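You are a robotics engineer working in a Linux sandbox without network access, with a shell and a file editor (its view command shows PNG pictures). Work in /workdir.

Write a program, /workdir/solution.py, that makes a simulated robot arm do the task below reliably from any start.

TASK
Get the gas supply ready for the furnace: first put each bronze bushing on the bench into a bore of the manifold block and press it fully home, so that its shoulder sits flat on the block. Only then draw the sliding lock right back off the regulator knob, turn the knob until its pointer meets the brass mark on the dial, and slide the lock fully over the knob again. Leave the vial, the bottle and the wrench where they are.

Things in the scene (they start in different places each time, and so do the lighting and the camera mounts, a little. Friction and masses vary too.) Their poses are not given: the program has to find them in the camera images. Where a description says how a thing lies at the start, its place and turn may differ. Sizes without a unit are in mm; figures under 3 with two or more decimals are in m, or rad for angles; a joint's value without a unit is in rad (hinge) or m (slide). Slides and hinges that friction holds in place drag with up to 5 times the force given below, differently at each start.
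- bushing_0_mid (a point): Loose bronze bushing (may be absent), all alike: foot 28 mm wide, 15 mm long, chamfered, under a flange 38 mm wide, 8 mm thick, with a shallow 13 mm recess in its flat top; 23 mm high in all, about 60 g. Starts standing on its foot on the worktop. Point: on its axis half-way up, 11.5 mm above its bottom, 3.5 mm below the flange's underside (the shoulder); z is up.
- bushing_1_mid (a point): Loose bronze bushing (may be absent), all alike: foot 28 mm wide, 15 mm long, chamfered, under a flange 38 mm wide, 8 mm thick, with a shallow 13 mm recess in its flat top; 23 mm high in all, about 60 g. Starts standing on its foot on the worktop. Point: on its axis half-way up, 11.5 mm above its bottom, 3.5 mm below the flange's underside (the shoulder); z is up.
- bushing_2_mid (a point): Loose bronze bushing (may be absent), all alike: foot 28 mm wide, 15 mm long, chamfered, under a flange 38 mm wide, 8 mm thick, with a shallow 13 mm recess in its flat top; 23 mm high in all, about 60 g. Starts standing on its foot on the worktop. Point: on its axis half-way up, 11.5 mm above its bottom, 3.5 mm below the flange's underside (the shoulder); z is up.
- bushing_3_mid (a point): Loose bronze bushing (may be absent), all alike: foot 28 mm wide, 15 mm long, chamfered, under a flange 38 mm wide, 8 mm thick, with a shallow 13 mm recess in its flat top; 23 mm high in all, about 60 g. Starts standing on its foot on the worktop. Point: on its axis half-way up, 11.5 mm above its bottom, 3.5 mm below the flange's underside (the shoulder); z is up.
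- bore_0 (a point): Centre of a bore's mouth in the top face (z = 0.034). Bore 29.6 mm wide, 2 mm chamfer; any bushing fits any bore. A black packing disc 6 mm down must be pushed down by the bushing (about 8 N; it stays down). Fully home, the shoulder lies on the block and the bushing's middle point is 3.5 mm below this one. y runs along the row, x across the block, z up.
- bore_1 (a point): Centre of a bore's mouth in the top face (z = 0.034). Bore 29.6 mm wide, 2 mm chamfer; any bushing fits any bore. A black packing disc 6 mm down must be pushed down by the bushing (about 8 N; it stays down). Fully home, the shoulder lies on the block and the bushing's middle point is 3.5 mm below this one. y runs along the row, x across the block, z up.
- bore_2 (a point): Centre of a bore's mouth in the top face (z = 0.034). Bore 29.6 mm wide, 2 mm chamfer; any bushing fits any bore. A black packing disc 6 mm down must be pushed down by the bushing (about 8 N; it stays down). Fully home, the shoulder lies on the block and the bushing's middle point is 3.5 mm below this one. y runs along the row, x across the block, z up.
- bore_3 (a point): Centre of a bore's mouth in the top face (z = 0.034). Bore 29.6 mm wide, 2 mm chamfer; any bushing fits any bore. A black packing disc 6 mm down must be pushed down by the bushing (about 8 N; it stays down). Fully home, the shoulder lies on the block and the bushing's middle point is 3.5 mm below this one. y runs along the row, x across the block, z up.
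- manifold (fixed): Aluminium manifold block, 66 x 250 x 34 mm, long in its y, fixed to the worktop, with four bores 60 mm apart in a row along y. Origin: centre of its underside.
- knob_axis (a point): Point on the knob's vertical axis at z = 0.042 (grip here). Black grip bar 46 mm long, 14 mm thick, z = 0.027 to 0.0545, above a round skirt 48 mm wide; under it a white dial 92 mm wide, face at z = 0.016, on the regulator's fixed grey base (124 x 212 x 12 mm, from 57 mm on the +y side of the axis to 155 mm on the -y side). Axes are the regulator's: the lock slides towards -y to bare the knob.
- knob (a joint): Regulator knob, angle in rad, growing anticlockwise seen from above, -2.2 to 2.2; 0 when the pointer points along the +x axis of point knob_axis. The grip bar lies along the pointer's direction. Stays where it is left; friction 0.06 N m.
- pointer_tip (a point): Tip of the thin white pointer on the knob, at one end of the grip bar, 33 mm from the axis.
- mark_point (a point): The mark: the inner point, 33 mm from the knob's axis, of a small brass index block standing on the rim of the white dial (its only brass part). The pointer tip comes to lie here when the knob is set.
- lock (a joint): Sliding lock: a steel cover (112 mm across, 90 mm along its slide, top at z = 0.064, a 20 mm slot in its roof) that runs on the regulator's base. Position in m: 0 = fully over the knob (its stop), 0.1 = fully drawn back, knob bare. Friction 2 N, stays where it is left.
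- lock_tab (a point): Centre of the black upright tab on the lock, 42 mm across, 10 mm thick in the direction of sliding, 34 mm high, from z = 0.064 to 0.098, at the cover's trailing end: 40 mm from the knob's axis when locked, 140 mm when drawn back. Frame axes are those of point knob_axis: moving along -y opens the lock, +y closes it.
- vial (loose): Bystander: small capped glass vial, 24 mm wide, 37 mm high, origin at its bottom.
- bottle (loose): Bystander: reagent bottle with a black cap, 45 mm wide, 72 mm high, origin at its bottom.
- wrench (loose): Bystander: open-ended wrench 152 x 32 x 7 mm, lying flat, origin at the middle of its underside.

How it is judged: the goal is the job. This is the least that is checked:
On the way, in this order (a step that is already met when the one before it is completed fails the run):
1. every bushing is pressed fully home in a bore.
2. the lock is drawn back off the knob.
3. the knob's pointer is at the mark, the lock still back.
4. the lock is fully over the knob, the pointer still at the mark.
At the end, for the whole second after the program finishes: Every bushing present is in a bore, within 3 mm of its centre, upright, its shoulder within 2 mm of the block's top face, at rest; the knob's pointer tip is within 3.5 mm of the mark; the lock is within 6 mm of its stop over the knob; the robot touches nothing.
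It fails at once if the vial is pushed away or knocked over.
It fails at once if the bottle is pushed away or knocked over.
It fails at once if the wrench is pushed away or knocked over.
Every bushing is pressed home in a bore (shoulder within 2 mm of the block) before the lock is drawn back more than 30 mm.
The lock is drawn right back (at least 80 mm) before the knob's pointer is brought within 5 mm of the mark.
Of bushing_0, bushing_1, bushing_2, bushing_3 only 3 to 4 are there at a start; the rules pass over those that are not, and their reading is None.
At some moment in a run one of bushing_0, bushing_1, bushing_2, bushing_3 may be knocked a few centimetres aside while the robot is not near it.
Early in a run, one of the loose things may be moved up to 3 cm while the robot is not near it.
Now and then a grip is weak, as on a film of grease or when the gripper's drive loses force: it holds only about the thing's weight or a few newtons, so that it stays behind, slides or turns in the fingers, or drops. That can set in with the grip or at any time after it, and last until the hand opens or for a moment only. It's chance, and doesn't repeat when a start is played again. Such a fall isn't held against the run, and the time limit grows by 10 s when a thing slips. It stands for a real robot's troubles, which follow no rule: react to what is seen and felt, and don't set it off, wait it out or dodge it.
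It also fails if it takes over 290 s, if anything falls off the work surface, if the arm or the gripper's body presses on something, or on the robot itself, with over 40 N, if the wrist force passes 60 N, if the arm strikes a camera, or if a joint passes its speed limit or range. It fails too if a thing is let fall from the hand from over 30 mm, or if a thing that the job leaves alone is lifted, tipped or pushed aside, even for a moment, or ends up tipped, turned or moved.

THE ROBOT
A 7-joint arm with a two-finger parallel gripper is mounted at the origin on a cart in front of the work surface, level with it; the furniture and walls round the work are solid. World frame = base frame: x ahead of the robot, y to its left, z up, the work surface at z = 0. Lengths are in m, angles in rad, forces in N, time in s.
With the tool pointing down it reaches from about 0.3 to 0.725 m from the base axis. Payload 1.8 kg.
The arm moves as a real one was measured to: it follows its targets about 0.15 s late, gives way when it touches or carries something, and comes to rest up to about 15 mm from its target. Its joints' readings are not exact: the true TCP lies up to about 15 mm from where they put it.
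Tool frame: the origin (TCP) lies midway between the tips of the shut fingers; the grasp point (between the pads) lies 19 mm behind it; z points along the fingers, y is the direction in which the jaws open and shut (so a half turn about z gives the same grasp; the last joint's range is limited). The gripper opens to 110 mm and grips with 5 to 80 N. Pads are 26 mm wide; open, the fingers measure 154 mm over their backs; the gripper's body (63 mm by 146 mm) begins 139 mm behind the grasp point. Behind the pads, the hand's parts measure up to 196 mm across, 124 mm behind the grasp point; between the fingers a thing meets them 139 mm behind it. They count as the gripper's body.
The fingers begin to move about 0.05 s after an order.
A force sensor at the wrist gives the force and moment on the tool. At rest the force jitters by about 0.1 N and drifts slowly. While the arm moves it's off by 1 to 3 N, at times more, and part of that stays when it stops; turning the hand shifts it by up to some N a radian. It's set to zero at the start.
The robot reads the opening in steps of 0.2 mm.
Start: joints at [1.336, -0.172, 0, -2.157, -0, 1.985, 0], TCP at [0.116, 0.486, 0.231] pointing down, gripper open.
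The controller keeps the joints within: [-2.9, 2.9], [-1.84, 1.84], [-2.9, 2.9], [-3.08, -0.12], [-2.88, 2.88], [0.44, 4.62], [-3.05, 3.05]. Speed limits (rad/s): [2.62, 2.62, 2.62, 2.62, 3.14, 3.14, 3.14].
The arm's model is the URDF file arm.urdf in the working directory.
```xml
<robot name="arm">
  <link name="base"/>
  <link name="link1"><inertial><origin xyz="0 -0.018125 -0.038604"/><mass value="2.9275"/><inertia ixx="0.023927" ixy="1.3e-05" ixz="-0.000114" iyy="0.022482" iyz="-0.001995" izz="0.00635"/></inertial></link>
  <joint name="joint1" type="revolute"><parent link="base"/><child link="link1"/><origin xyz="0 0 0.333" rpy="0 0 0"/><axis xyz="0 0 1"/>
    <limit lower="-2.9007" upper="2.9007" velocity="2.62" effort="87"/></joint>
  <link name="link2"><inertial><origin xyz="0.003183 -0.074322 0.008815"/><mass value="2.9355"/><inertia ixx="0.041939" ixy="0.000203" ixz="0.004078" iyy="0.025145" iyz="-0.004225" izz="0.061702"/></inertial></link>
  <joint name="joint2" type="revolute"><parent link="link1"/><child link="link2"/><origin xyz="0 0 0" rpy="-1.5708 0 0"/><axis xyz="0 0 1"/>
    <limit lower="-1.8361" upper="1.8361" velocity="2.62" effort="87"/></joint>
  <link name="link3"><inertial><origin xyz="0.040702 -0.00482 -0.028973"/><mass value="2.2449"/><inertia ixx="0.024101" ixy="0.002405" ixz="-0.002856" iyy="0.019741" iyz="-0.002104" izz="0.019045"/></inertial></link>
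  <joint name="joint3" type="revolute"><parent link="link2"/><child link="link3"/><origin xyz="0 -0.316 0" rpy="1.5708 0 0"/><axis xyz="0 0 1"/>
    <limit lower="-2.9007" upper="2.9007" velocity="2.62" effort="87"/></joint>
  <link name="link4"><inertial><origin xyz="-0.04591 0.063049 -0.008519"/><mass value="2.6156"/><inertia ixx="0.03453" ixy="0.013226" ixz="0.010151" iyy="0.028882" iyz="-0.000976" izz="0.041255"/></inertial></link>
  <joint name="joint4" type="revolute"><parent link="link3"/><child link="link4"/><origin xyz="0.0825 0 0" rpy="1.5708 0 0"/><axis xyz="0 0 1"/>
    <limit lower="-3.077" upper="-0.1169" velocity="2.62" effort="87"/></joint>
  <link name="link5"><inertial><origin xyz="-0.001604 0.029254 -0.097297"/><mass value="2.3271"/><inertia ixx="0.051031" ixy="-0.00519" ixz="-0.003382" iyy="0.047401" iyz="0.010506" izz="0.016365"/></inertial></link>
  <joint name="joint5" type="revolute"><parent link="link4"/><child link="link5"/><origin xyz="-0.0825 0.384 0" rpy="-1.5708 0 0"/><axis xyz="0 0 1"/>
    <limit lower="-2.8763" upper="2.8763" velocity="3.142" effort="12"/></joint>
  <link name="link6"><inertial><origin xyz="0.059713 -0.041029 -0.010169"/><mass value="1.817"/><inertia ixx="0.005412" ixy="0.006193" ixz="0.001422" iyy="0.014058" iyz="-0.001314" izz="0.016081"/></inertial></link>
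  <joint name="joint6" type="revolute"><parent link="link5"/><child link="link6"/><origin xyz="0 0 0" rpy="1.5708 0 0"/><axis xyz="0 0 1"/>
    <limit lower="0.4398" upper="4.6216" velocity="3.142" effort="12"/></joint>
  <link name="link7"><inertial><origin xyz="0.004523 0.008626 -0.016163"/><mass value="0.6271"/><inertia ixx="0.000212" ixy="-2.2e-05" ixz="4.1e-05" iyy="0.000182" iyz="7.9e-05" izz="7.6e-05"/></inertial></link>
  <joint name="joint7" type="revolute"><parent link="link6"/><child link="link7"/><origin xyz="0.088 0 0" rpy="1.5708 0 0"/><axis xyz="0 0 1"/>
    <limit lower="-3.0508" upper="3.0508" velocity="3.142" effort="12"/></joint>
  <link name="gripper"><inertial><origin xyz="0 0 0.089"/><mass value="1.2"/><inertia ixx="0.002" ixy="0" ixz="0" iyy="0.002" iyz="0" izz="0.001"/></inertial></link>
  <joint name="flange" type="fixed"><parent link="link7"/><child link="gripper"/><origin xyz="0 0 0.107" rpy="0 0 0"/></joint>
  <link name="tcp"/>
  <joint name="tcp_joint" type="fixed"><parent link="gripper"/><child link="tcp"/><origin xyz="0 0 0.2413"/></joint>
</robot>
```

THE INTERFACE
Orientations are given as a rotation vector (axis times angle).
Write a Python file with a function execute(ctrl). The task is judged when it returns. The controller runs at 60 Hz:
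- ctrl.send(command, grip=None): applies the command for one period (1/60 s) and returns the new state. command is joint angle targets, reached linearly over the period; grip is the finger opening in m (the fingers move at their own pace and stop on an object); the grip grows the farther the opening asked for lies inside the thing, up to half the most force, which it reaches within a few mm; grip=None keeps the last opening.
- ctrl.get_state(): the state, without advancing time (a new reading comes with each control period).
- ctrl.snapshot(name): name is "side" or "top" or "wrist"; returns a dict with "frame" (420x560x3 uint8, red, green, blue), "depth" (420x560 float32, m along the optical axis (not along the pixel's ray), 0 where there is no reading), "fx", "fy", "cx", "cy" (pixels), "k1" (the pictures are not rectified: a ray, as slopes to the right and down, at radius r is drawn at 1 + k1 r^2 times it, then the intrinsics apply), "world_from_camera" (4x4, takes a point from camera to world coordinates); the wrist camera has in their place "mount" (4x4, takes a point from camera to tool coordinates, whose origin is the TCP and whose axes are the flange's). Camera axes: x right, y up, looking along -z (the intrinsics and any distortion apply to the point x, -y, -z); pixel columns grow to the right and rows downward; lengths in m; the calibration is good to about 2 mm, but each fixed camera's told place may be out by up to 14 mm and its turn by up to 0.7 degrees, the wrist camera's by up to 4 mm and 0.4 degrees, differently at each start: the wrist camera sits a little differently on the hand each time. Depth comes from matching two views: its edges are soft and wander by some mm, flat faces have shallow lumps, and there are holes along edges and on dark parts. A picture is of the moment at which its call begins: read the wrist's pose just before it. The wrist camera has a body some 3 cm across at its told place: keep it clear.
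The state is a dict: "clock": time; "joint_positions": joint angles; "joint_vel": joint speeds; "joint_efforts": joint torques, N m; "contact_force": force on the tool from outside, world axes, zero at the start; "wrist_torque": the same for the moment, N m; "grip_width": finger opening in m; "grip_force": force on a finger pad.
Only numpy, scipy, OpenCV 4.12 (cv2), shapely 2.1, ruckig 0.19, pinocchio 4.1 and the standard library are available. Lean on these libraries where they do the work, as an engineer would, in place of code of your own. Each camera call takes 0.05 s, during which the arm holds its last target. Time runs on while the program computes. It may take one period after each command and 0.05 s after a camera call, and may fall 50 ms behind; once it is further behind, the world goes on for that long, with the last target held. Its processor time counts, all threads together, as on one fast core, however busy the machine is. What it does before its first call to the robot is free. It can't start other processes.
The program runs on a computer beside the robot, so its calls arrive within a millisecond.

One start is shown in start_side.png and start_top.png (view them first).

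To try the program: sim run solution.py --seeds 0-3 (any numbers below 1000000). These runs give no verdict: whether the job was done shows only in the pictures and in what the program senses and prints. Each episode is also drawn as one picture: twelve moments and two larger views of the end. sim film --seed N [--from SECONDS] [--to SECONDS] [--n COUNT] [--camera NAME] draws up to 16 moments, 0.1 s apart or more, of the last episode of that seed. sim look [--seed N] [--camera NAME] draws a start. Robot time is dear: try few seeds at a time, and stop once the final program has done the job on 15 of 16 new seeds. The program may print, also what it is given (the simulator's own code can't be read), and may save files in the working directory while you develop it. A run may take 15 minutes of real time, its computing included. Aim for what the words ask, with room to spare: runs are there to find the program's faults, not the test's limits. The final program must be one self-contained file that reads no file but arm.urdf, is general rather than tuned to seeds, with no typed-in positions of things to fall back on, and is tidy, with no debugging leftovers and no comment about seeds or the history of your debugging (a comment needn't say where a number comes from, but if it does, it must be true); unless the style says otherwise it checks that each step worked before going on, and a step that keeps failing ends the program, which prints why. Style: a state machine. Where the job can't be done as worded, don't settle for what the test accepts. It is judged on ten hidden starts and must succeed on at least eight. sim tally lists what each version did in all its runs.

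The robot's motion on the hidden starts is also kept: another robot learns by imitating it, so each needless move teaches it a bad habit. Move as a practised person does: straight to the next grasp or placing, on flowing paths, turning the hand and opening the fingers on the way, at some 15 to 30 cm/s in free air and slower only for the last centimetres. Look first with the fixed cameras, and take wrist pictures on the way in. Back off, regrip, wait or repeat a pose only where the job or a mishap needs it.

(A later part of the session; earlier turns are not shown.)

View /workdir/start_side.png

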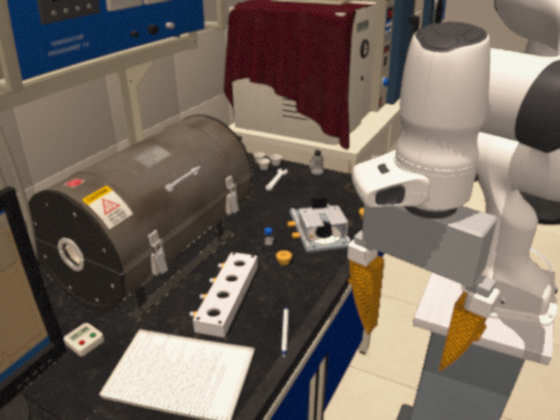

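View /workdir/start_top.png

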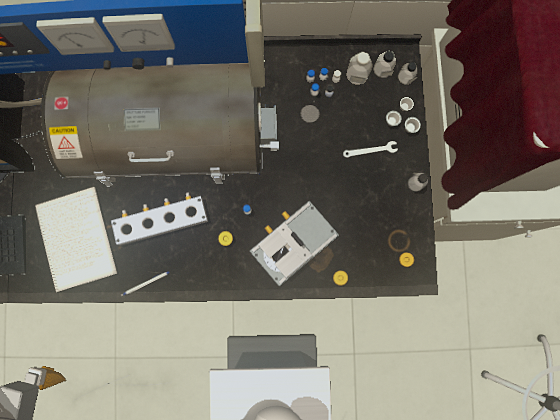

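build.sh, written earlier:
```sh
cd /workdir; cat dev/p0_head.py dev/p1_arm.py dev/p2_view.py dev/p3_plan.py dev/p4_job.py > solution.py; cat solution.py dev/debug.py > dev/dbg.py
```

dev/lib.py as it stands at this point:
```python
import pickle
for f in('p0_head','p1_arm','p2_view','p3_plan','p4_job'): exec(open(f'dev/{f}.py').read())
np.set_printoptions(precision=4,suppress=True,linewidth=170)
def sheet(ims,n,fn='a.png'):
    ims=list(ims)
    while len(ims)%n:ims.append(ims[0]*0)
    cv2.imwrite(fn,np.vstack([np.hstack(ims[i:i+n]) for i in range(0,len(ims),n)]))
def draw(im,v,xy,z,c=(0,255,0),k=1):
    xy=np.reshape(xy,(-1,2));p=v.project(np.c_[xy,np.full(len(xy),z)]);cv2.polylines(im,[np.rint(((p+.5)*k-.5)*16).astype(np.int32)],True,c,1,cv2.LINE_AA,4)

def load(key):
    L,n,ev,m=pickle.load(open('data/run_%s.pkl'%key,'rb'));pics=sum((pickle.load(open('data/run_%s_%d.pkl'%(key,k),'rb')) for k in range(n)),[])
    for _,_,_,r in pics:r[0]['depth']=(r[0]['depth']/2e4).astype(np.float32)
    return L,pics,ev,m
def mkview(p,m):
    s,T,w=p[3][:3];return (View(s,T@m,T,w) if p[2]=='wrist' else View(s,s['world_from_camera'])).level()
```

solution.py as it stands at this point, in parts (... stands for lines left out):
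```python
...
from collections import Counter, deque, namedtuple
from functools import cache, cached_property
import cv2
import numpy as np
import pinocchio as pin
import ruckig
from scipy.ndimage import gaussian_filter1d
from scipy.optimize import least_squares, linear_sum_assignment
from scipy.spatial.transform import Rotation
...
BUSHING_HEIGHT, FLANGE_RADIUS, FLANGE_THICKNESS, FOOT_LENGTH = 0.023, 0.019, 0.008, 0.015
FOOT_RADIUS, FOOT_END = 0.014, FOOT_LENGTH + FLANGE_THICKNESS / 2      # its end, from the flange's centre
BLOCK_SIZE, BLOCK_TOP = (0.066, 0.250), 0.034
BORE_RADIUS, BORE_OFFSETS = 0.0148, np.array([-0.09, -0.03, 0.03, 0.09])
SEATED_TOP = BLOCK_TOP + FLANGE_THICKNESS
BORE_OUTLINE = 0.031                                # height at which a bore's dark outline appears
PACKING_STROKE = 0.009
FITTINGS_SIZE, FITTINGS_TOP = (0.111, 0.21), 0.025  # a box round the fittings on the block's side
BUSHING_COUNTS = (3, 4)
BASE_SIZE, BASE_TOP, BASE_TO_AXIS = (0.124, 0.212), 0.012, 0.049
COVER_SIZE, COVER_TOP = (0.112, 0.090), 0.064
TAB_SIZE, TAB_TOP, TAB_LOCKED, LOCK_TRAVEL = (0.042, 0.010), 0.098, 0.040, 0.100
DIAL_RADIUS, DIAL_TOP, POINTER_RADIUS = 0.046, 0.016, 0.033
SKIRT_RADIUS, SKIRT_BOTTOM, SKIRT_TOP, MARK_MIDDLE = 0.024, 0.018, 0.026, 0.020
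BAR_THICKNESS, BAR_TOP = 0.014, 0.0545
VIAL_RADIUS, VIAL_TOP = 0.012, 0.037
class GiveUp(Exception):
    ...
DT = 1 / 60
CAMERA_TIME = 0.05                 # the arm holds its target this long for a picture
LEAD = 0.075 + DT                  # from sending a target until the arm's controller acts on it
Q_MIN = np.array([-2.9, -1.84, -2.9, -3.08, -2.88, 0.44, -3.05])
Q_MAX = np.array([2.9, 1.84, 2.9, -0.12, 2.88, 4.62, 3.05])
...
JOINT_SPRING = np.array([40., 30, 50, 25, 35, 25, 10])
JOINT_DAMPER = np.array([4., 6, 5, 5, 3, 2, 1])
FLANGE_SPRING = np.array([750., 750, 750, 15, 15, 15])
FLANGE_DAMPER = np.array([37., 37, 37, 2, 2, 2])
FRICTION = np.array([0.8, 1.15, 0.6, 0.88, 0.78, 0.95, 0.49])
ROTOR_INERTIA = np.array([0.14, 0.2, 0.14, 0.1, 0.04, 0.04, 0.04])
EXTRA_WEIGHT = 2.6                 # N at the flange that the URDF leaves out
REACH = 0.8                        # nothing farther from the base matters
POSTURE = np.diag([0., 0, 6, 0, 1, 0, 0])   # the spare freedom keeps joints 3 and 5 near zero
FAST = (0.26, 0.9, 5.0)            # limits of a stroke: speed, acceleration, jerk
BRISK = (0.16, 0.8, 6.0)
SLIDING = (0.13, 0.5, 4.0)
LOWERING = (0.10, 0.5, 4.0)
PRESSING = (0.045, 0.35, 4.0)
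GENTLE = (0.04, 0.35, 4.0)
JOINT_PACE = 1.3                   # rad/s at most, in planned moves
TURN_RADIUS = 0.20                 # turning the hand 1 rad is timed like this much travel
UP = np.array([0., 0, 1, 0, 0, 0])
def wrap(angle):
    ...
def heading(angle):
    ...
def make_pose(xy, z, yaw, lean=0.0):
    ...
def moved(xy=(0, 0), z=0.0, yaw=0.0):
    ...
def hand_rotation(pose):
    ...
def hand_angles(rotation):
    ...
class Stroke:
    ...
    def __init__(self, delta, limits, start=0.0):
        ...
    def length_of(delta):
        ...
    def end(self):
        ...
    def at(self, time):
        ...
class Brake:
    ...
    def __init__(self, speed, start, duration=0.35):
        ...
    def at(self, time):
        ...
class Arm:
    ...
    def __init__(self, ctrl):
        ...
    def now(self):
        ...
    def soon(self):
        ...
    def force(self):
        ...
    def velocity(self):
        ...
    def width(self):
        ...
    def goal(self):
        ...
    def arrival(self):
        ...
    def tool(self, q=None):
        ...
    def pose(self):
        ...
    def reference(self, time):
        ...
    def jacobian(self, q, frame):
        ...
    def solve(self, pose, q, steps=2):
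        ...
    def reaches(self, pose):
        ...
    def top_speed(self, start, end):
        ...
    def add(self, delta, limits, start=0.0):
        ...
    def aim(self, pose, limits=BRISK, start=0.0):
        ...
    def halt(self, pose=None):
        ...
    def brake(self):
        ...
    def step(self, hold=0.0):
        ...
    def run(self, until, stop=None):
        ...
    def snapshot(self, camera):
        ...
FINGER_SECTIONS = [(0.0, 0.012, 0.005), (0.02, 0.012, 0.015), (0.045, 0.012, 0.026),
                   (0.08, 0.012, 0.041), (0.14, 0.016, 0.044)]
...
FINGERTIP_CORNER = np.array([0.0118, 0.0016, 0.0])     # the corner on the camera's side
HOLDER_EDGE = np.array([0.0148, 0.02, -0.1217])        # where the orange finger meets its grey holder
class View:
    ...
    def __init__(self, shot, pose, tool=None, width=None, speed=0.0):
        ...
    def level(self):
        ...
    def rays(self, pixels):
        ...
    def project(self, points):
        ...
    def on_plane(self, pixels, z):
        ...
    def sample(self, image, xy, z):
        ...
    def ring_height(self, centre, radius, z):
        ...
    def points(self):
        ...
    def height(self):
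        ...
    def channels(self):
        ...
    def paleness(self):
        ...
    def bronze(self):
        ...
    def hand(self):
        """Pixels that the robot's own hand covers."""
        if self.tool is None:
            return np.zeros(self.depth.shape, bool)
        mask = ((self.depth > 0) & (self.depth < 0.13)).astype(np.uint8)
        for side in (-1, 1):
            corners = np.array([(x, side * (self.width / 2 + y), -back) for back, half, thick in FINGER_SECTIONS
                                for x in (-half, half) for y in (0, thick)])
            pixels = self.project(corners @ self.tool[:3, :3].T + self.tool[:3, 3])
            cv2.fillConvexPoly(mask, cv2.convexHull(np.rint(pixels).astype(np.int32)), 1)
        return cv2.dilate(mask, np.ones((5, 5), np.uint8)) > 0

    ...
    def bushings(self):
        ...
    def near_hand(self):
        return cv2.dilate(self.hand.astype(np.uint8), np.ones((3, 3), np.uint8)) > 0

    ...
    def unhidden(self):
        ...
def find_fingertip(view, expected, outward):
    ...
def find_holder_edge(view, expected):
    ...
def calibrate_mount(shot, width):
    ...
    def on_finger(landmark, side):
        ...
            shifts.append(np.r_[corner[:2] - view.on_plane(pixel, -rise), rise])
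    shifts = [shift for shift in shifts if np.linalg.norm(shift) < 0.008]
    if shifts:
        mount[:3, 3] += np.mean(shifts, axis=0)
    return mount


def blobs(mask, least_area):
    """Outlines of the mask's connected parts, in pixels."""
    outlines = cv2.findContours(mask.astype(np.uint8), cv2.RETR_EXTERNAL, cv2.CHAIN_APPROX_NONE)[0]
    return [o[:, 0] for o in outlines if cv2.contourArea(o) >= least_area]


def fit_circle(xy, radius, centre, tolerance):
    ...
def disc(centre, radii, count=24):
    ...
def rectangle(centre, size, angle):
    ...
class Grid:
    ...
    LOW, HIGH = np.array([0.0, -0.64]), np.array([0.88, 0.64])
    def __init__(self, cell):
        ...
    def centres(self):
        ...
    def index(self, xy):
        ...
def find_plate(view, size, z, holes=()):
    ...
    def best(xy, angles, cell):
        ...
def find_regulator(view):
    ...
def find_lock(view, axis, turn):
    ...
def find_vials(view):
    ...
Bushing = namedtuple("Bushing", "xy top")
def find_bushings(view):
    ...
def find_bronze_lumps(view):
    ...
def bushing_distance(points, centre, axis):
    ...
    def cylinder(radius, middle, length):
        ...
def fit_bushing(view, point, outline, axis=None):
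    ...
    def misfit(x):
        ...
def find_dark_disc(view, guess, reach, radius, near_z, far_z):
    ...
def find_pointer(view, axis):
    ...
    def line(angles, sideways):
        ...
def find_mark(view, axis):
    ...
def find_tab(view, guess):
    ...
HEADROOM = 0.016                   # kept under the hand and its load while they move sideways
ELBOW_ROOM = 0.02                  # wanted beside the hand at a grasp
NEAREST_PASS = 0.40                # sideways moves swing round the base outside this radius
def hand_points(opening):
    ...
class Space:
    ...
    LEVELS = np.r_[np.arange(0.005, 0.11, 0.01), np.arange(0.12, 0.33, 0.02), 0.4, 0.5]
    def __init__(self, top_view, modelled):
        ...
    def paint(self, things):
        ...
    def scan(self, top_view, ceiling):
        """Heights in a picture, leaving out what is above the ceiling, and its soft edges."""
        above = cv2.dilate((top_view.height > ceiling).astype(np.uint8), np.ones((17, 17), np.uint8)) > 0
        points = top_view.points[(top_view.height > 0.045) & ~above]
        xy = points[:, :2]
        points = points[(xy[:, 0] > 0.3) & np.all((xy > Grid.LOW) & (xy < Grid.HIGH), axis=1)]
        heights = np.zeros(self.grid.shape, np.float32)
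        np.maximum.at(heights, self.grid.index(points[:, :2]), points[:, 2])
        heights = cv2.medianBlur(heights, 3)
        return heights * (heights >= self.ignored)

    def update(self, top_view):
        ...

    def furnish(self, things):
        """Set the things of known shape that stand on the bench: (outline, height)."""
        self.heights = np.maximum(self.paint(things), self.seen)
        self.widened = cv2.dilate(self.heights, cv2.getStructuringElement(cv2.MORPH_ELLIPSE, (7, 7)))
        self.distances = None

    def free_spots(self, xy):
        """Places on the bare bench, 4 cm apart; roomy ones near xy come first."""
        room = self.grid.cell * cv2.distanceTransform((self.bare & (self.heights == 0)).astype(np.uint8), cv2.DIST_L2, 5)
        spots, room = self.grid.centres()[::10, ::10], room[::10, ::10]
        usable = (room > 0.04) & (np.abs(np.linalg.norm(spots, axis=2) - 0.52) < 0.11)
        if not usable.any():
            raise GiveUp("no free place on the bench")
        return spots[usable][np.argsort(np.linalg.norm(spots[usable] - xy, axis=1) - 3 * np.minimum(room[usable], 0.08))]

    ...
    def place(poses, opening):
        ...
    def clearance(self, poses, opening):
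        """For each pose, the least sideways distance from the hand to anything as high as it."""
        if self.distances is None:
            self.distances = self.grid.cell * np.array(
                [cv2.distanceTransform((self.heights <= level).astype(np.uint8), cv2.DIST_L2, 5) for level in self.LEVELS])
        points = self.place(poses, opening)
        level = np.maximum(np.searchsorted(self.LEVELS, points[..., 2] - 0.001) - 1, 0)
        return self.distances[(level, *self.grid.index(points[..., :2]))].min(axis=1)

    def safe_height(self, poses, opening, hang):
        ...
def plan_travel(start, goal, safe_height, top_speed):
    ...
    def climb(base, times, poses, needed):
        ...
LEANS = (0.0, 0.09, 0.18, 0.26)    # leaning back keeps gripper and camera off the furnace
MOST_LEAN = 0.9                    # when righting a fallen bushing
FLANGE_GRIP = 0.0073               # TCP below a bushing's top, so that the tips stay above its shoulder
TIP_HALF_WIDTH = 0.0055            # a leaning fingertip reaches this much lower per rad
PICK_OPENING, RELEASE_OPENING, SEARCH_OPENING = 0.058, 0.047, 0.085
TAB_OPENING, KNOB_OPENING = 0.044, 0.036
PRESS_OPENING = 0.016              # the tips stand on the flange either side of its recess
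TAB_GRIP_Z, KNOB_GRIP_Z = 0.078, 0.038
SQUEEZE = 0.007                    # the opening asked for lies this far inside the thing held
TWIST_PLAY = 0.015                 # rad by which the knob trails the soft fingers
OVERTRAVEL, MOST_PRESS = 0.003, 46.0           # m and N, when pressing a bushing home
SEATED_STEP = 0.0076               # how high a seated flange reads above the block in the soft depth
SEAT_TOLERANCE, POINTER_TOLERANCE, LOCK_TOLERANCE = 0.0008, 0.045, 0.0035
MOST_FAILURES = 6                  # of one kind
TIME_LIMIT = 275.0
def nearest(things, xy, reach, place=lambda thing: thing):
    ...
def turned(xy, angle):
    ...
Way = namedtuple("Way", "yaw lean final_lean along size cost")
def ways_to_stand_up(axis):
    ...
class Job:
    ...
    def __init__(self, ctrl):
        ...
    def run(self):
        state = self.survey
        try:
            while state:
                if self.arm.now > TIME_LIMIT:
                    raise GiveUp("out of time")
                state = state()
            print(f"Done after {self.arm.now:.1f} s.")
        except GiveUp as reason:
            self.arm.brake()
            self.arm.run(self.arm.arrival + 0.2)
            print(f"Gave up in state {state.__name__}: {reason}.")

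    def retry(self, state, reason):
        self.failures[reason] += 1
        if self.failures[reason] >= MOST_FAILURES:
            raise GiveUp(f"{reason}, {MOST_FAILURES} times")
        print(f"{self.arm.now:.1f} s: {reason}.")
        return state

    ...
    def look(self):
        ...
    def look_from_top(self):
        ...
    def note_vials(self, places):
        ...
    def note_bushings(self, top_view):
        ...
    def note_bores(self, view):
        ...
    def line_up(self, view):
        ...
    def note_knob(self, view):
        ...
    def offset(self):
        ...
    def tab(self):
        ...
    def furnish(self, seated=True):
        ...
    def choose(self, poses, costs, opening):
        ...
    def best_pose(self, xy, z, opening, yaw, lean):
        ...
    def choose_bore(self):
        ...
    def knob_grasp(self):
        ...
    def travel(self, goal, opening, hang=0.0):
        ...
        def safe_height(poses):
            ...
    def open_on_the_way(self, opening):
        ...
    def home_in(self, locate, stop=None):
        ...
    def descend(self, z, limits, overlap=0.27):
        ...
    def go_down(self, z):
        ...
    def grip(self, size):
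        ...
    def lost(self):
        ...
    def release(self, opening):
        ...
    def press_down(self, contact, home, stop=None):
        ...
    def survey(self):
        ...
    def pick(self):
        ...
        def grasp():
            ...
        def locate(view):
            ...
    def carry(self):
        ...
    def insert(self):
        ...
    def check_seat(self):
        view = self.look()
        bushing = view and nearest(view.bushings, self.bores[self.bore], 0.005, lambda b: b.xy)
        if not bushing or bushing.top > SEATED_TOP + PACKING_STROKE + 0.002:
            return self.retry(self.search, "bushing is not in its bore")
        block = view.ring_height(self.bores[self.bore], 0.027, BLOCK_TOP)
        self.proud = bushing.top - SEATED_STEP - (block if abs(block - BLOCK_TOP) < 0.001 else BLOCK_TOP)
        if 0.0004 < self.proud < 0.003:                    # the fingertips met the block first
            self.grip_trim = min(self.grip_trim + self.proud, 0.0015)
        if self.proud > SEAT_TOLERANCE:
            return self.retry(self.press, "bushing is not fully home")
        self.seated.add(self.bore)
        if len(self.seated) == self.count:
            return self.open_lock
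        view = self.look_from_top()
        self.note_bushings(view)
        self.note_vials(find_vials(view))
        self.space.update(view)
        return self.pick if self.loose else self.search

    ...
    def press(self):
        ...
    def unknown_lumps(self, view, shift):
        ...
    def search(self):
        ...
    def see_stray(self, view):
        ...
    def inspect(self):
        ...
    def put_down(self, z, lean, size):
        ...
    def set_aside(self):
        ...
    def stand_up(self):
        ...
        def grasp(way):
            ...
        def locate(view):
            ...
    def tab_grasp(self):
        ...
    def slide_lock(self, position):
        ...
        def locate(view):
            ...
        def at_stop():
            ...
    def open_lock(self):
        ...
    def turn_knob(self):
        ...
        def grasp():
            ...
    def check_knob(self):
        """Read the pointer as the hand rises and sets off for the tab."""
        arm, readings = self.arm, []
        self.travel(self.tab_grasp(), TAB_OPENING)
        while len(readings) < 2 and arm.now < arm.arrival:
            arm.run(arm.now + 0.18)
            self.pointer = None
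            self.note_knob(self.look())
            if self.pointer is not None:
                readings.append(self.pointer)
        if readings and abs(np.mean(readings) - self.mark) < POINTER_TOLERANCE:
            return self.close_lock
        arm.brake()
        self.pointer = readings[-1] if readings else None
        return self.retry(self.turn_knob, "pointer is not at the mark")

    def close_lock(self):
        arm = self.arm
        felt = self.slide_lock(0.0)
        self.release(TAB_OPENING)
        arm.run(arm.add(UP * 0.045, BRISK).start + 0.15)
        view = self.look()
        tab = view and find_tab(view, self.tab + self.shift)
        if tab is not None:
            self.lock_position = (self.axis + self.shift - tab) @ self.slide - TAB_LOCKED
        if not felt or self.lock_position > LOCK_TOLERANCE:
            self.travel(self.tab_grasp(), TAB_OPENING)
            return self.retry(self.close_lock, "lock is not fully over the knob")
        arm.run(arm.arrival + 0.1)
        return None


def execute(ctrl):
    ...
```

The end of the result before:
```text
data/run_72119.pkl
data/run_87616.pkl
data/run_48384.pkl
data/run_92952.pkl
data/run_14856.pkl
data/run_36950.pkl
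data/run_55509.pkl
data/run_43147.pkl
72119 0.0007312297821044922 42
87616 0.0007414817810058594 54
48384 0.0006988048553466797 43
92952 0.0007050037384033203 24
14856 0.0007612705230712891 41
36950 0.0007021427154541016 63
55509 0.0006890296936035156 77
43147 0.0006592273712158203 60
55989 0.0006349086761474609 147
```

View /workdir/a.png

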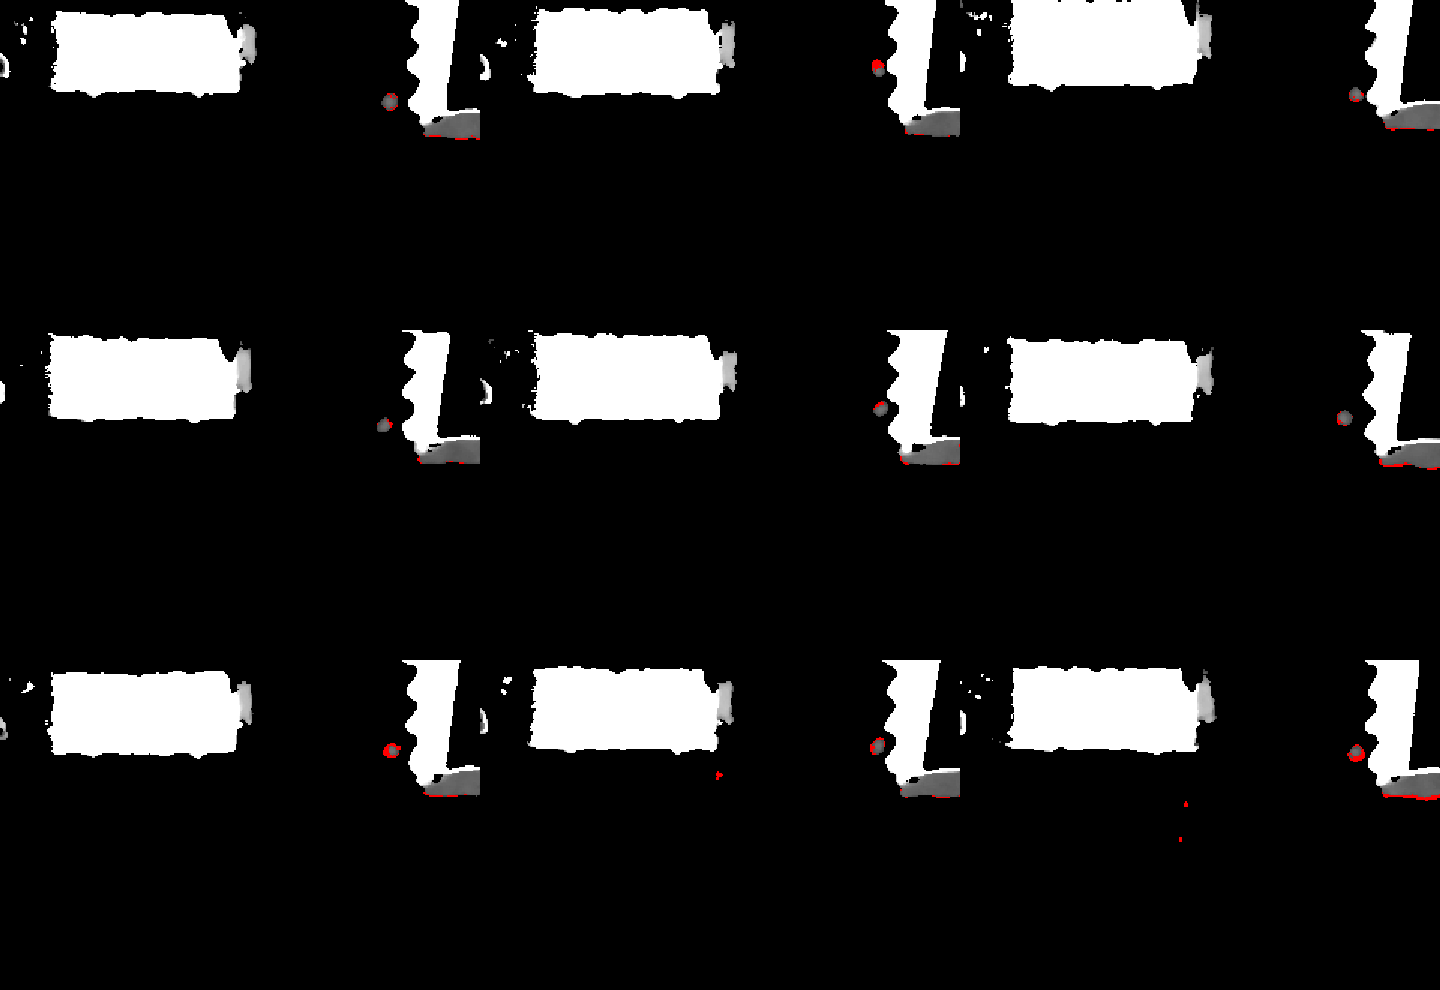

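```bash
cd /workdir && awk 'length>120{print FILENAME": "FNR": "$0}' dev/p[0-4]*.py; python3 - <<'E'
import ast,re,collections
s=open('solution.py').read()
t=ast.parse(s)
names=set()
for n in ast.walk(t):
    if isinstance(n,(ast.FunctionDef,ast.ClassDef)):names.add(n.name)
    if isinstance(n,ast.Name) and isinstance(n.ctx,ast.Store):names.add(n.id)
    if isinstance(n,ast.Attribute) and isinstance(n.ctx,ast.Store):names.add(n.attr)
    if isinstance(n,ast.alias):names.add(n.asname or n.name)
    if isinstance(n,ast.arg):names.add(n.arg)
for n in sorted(names):
    if len(re.findall(r'\b'+n+r'\b',s))<2:print('unused',n)
E
grep -n -B3 '^# -----' solution.py | head -40
```

```text
dev/p1_arm.py: 79:         return max(np.linalg.norm(delta[:3]), TURN_RADIUS * abs(delta[3]), 2 * TURN_RADIUS * np.linalg.norm(delta[4:]), 1e-6)
dev/p2_view.py: 130:         return (~self.hand & (cv2.dilate(self.bronze.astype(np.uint8), np.ones((5, 5), np.uint8)) == 0)).astype(np.float32)
dev/p2_view.py: 353:     sights = np.array([np.c_[view.on_plane(rim, z), np.full(len(rim), z)] for z in point[2] + np.arange(-0.03, 0.02, 0.0015)])
dev/p2_view.py: 358:                             2 * bushing_distance(sights, centre, direction).min(axis=0), (np.linalg.norm(x[3:]) - 20) / 1000]
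dev/p3_plan.py: 71:         room = self.grid.cell * cv2.distanceTransform((self.bare & (self.heights == 0)).astype(np.uint8), cv2.DIST_L2, 5)
dev/p3_plan.py: 76:         return spots[usable][np.argsort(np.linalg.norm(spots[usable] - xy, axis=1) - 3 * np.minimum(room[usable], 0.08))]
dev/p3_plan.py: 87:                 [cv2.distanceTransform((self.heights <= level).astype(np.uint8), cv2.DIST_L2, 5) for level in self.LEVELS])
dev/p4_job.py: 44:             ways += [Way(wrap(yaw), -side * first, side * (swing - first), along, size, first ** 2 + (swing - first) ** 2)
dev/p4_job.py: 140:                 seen = find_dark_disc(view, xy, 0.008 if self.registered else 0.029, BORE_RADIUS, BORE_OUTLINE, BORE_OUTLINE)
dev/p4_job.py: 378:         target, top = self.loose.pop(int(np.argmin([np.linalg.norm(b.xy + self.shift - arm.goal[:2]) for b in self.loose])))
dev/p4_job.py: 394:             xy = nearest([xy for xy in seen if nearest(others, xy, min(np.linalg.norm(xy - target), 0.03)) is None], target, 0.09)
dev/p4_job.py: 427:         self.travel(np.r_[self.bores[self.bore], BLOCK_TOP + self.hang + self.floor, pose[3:]], 2 * FLANGE_RADIUS, self.hang)
dev/p4_job.py: 536:         self.travel(self.best_pose(xy, z, SEARCH_OPENING, np.arctan2(xy[1], xy[0]) / 2, self.lean) + self.offset, SEARCH_OPENING)
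dev/p4_job.py: 657:             self.travel(make_pose(self.axis - 0.06 * heading(self.turn), 0.12, self.turn, LEANS[-1]) + self.offset, KNOB_OPENING)
unused execute
unused max_acceleration
unused max_jerk
unused max_velocity
unused target_position
16-
17-cv2.setNumThreads(1)
18-
19:# ---------------------------------------------------------------- the parts (m)
--
40-    """The job cannot be finished; the message says why."""
41-
42-
43:# ---------------------------------------------------------------- arm
--
299-        self.state = self.ctrl.get_state()
300-        return shot, tool, width, speed
301-
302:# ---------------------------------------------------------------- pictures
--
743-    centre, size, _ = cv2.minAreaRect(xy.astype(np.float32))
744-    return np.array(centre) if 0.6 < max(size) / TAB_SIZE[0] < 1.4 else None
745-
746:# ---------------------------------------------------------------- free space
--
885-    return strokes
886-
887-
888:# ---------------------------------------------------------------- the job
```

```bash
cd /workdir && python3 - <<'E'
exec(open('dev/ed.py').read())
edit('p1_arm','''        return max(np.linalg.norm(delta[:3]), TURN_RADIUS * abs(delta[3]), 2 * TURN_RADIUS * np.linalg.norm(delta[4:]), 1e-6)
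''','''        turn = max(abs(delta[3]), 2 * np.linalg.norm(delta[4:]))
        return max(np.linalg.norm(delta[:3]), TURN_RADIUS * turn, 1e-6)
''')
edit('p2_view','''        return (~self.hand & (cv2.dilate(self.bronze.astype(np.uint8), np.ones((5, 5), np.uint8)) == 0)).astype(np.float32)
''','''        return (~self.hand & ~grown(self.bronze, 5)).astype(np.float32)
''','''        return cv2.dilate(self.hand.astype(np.uint8), np.ones((3, 3), np.uint8)) > 0
''','''        return grown(self.hand, 3)
''','''        return cv2.dilate(mask, np.ones((5, 5), np.uint8)) > 0
''','''        return grown(mask, 5)
''','''def blobs(mask''','''def grown(mask, size):
    return cv2.dilate(mask.astype(np.uint8), np.ones((size, size), np.uint8)) > 0


def blobs(mask''',
'''    sights = np.array([np.c_[view.on_plane(rim, z), np.full(len(rim), z)] for z in point[2] + np.arange(-0.03, 0.02, 0.0015)])
''','''    levels = point[2] + np.arange(-0.03, 0.02, 0.0015)
    sights = np.array([np.c_[view.on_plane(rim, z), np.full(len(rim), z)] for z in levels])
''','''.min(axis=0), (np.linalg.norm(x[3:]) - 20) / 1000]''','''.min(axis=0),
                            (np.linalg.norm(x[3:]) - 20) / 1000]''')
edit('p3_plan','''cv2.dilate((top_view.height > ceiling).astype(np.uint8), np.ones((17, 17), np.uint8)) > 0''','grown(top_view.height > ceiling, 17)',
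'''        room = self.grid.cell * cv2.distanceTransform((self.bare & (self.heights == 0)).astype(np.uint8), cv2.DIST_L2, 5)
''','''        room = self.room_in(self.bare & (self.heights == 0))
''','''        return spots[usable][np.argsort(np.linalg.norm(spots[usable] - xy, axis=1) - 3 * np.minimum(room[usable], 0.08))]
''','''        spots, room = spots[usable], room[usable]
        return spots[np.argsort(np.linalg.norm(spots - xy, axis=1) - 3 * np.minimum(room, 0.08))]
''','''self.grid.cell * np.array(
                [cv2.distanceTransform((self.heights <= level).astype(np.uint8), cv2.DIST_L2, 5) for level in self.LEVELS])
''','''np.array([self.room_in(self.heights <= level) for level in self.LEVELS])
''','''    def free_spots(''','''    def room_in(self, free):
        """Each cell's distance to the nearest one that is not free."""
        return self.grid.cell * cv2.distanceTransform(free.astype(np.uint8), cv2.DIST_L2, 5)

    def free_spots(''')
edit('p4_job','''            ways += [Way(wrap(yaw), -side * first, side * (swing - first), along, size, first ** 2 + (swing - first) ** 2)
                     for first in np.linspace(swing - MOST_LEAN, MOST_LEAN, 9)]
''','''            for first in np.linspace(swing - MOST_LEAN, MOST_LEAN, 9):
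                last = swing - first
                ways.append(Way(wrap(yaw), -side * first, side * last, along, size, first ** 2 + last ** 2))
''','''                seen = find_dark_disc(view, xy, 0.008 if self.registered else 0.029, BORE''','''                reach = 0.008 if self.registered else 0.029
                seen = find_dark_disc(view, xy, reach, BORE''',
'''        target, top = self.loose.pop(int(np.argmin([np.linalg.norm(b.xy + self.shift - arm.goal[:2]) for b in self.loose])))
''','''        self.loose.sort(key=lambda b: np.linalg.norm(b.xy + self.shift - arm.goal[:2]))
        target, top = self.loose.pop(0)
''','''            xy = nearest([xy for xy in seen if nearest(others, xy, min(np.linalg.norm(xy - target), 0.03)) is None], target, 0.09)
''','''            seen = [xy for xy in seen if nearest(others, xy, min(np.linalg.norm(xy - target), 0.03)) is None]
            xy = nearest(seen, target, 0.09)
''','''        self.travel(np.r_[self.bores[self.bore], BLOCK_TOP + self.hang + self.floor, pose[3:]], 2 * FLANGE_RADIUS, self.hang)
''','''        over_bore = np.r_[self.bores[self.bore], BLOCK_TOP + self.hang + self.floor, pose[3:]]
        self.travel(over_bore, 2 * FLANGE_RADIUS, self.hang)
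''','''        self.travel(self.best_pose(xy, z, SEARCH_OPENING, np.arctan2(xy[1], xy[0]) / 2, self.lean) + self.offset, SEARCH_OPENING)
''','''        pose = self.best_pose(xy, z, SEARCH_OPENING, np.arctan2(xy[1], xy[0]) / 2, self.lean)
        self.travel(pose + self.offset, SEARCH_OPENING)
''','''            self.travel(make_pose(self.axis - 0.06 * heading(self.turn), 0.12, self.turn, LEANS[-1]) + self.offset, KNOB_OPENING)
''','''            lookout = make_pose(self.axis - 0.06 * heading(self.turn), 0.12, self.turn, LEANS[-1])
            self.travel(lookout + self.offset, KNOB_OPENING)
''','''            print(f"Done after {self.arm.now:.1f} s.")
''','''            self.report("done")
''','''        print(f"{self.arm.now:.1f} s: {reason}.")
''','''        self.report(reason)
''','''    def retry(''','''    def report(self, news):
        print(f"{self.arm.now:.1f} s: {news}.")

    def retry(''','''            print(f"Gave up in state {state.__name__}: {reason}.")''','''            self.report(f"gave up in state {state.__name__}: {reason}")''',
'''        self.seated.add(self.bore)
''','''        self.seated.add(self.bore)
        self.report(f"bushing {len(self.seated)} of {self.count} is home, shoulder gap {1000 * self.proud:.1f} mm")
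''','''        if readings and abs(np.mean(readings) - self.mark) < POINTER_TOLERANCE:
''','''        error = abs(np.mean(readings) - self.mark) if readings else np.inf
        if error < POINTER_TOLERANCE:
            self.report(f"pointer is {1000 * POINTER_RADIUS * error:.1f} mm from the mark")
''','''        arm.run(arm.arrival + 0.1)
        return None''','''        self.report(f"lock is at its stop, seen at {1000 * self.lock_position:.1f} mm")
        arm.run(arm.arrival + 0.1)
        return None''')
for f in('p1_arm','p2_view'):
    s=open(f'dev/{f}.py').read().rstrip('\n')+'\n\n';open(f'dev/{f}.py','w').write(s)
E
sh dev/build.sh; awk 'length>120' solution.py; grep -n -B3 '^# -----' solution.py | cat -s | head -30; sim run solution.py --seeds 100-103
```

```text
16-
17-cv2.setNumThreads(1)
18-
19:# ---------------------------------------------------------------- the parts (m)
--
40-    """The job cannot be finished; the message says why."""
41-
42-
43:# ---------------------------------------------------------------- arm
--
300-        self.state = self.ctrl.get_state()
301-        return shot, tool, width, speed
302-
303:# ---------------------------------------------------------------- pictures
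--
751-    return np.array(centre) if 0.6 < max(size) / TAB_SIZE[0] < 1.4 else None
752-
753-
754:# ---------------------------------------------------------------- free space
--
897-    return strokes
898-
899-
900:# ---------------------------------------------------------------- the job
seed 100: ran (45.17 s, 0.72 s of it while the program computed)
  peaks (forces smoothed over 0.04 s; joint_speed as a share of its limit): {'wrist_N': 37.53, 'joint_speed': 0.3}
  printed:
    8.2 s: bushing 1 of 4 is home, shoulder gap -0.1 mm.
    16.2 s: bushing 2 of 4 is home, shoulder gap -0.2 mm.
    24.3 s: bushing 3 of 4 is home, shoulder gap -0.2 mm.
    27.8 s: fingers landed on something.
    30.8 s: fingers landed on something.
    33.8 s: fingers landed on something.
    37.0 s: fingers landed on something.
    40.2 s: fingers landed on something.
    43.9 s: gave up in state pick: fingers landed on something, 6 times.
seed 101: ran (43.22 s, 0.38 s of it while the program computed)
  peaks (forces smoothed over 0.04 s; joint_speed as a share of its limit): {'wrist_N': 18.15, 'joint_speed': 0.44}
  printed:
    4.1 s: bushing slipped out of the fingers.
    10.6 s: bushing 1 of 3 is home, shoulder gap -0.2 mm.
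    18.6 s: bushing 2 of 3 is home, shoulder gap -0.0 mm.
    26.4 s: bushing 3 of 3 is home, shoulder gap -0.0 mm.
    37.6 s: pointer is 0.8 mm from the mark.
    41.4 s: lock is at its stop, seen at -1.6 mm.
    41.9 s: done.
seed 102: ran (41.04 s, 0.26 s of it while the program computed)
  peaks (forces smoothed over 0.04 s; joint_speed as a share of its limit): {'wrist_N': 18.25, 'joint_speed': 0.44}
  printed:
    7.2 s: bushing 1 of 4 is home, shoulder gap -0.5 mm.
    13.2 s: bushing 2 of 4 is home, shoulder gap 0.1 mm.
    19.3 s: bushing 3 of 4 is home, shoulder gap -0.2 mm.
    26.2 s: bushing 4 of 4 is home, shoulder gap -0.4 mm.
    35.2 s: pointer is 0.2 mm from the mark.
    39.2 s: lock is at its stop, seen at -1.4 mm.
    39.7 s: done.
seed 103: ran (37.52 s, 0.27 s of it while the program computed)
  peaks (forces smoothed over 0.04 s; joint_speed as a share of its limit): {'wrist_N': 18.1, 'joint_speed': 0.44}
  printed:
    7.0 s: bushing 1 of 3 is home, shoulder gap -0.4 mm.
    13.9 s: bushing 2 of 3 is home, shoulder gap -0.2 mm.
    21.2 s: bushing 3 of 3 is home, shoulder gap -0.4 mm.
    31.8 s: pointer is 0.2 mm from the mark.
    35.7 s: lock is at its stop, seen at -0.4 mm.
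    36.2 s: done.
seed 100 drawn, picture: /workdir/pics/film_70_100.png
seed 101 drawn, picture: /workdir/pics/film_70_101.png
seed 102 drawn, picture: /workdir/pics/film_70_102.png
seed 103 drawn, picture: /workdir/pics/film_70_103.png
4 run
```

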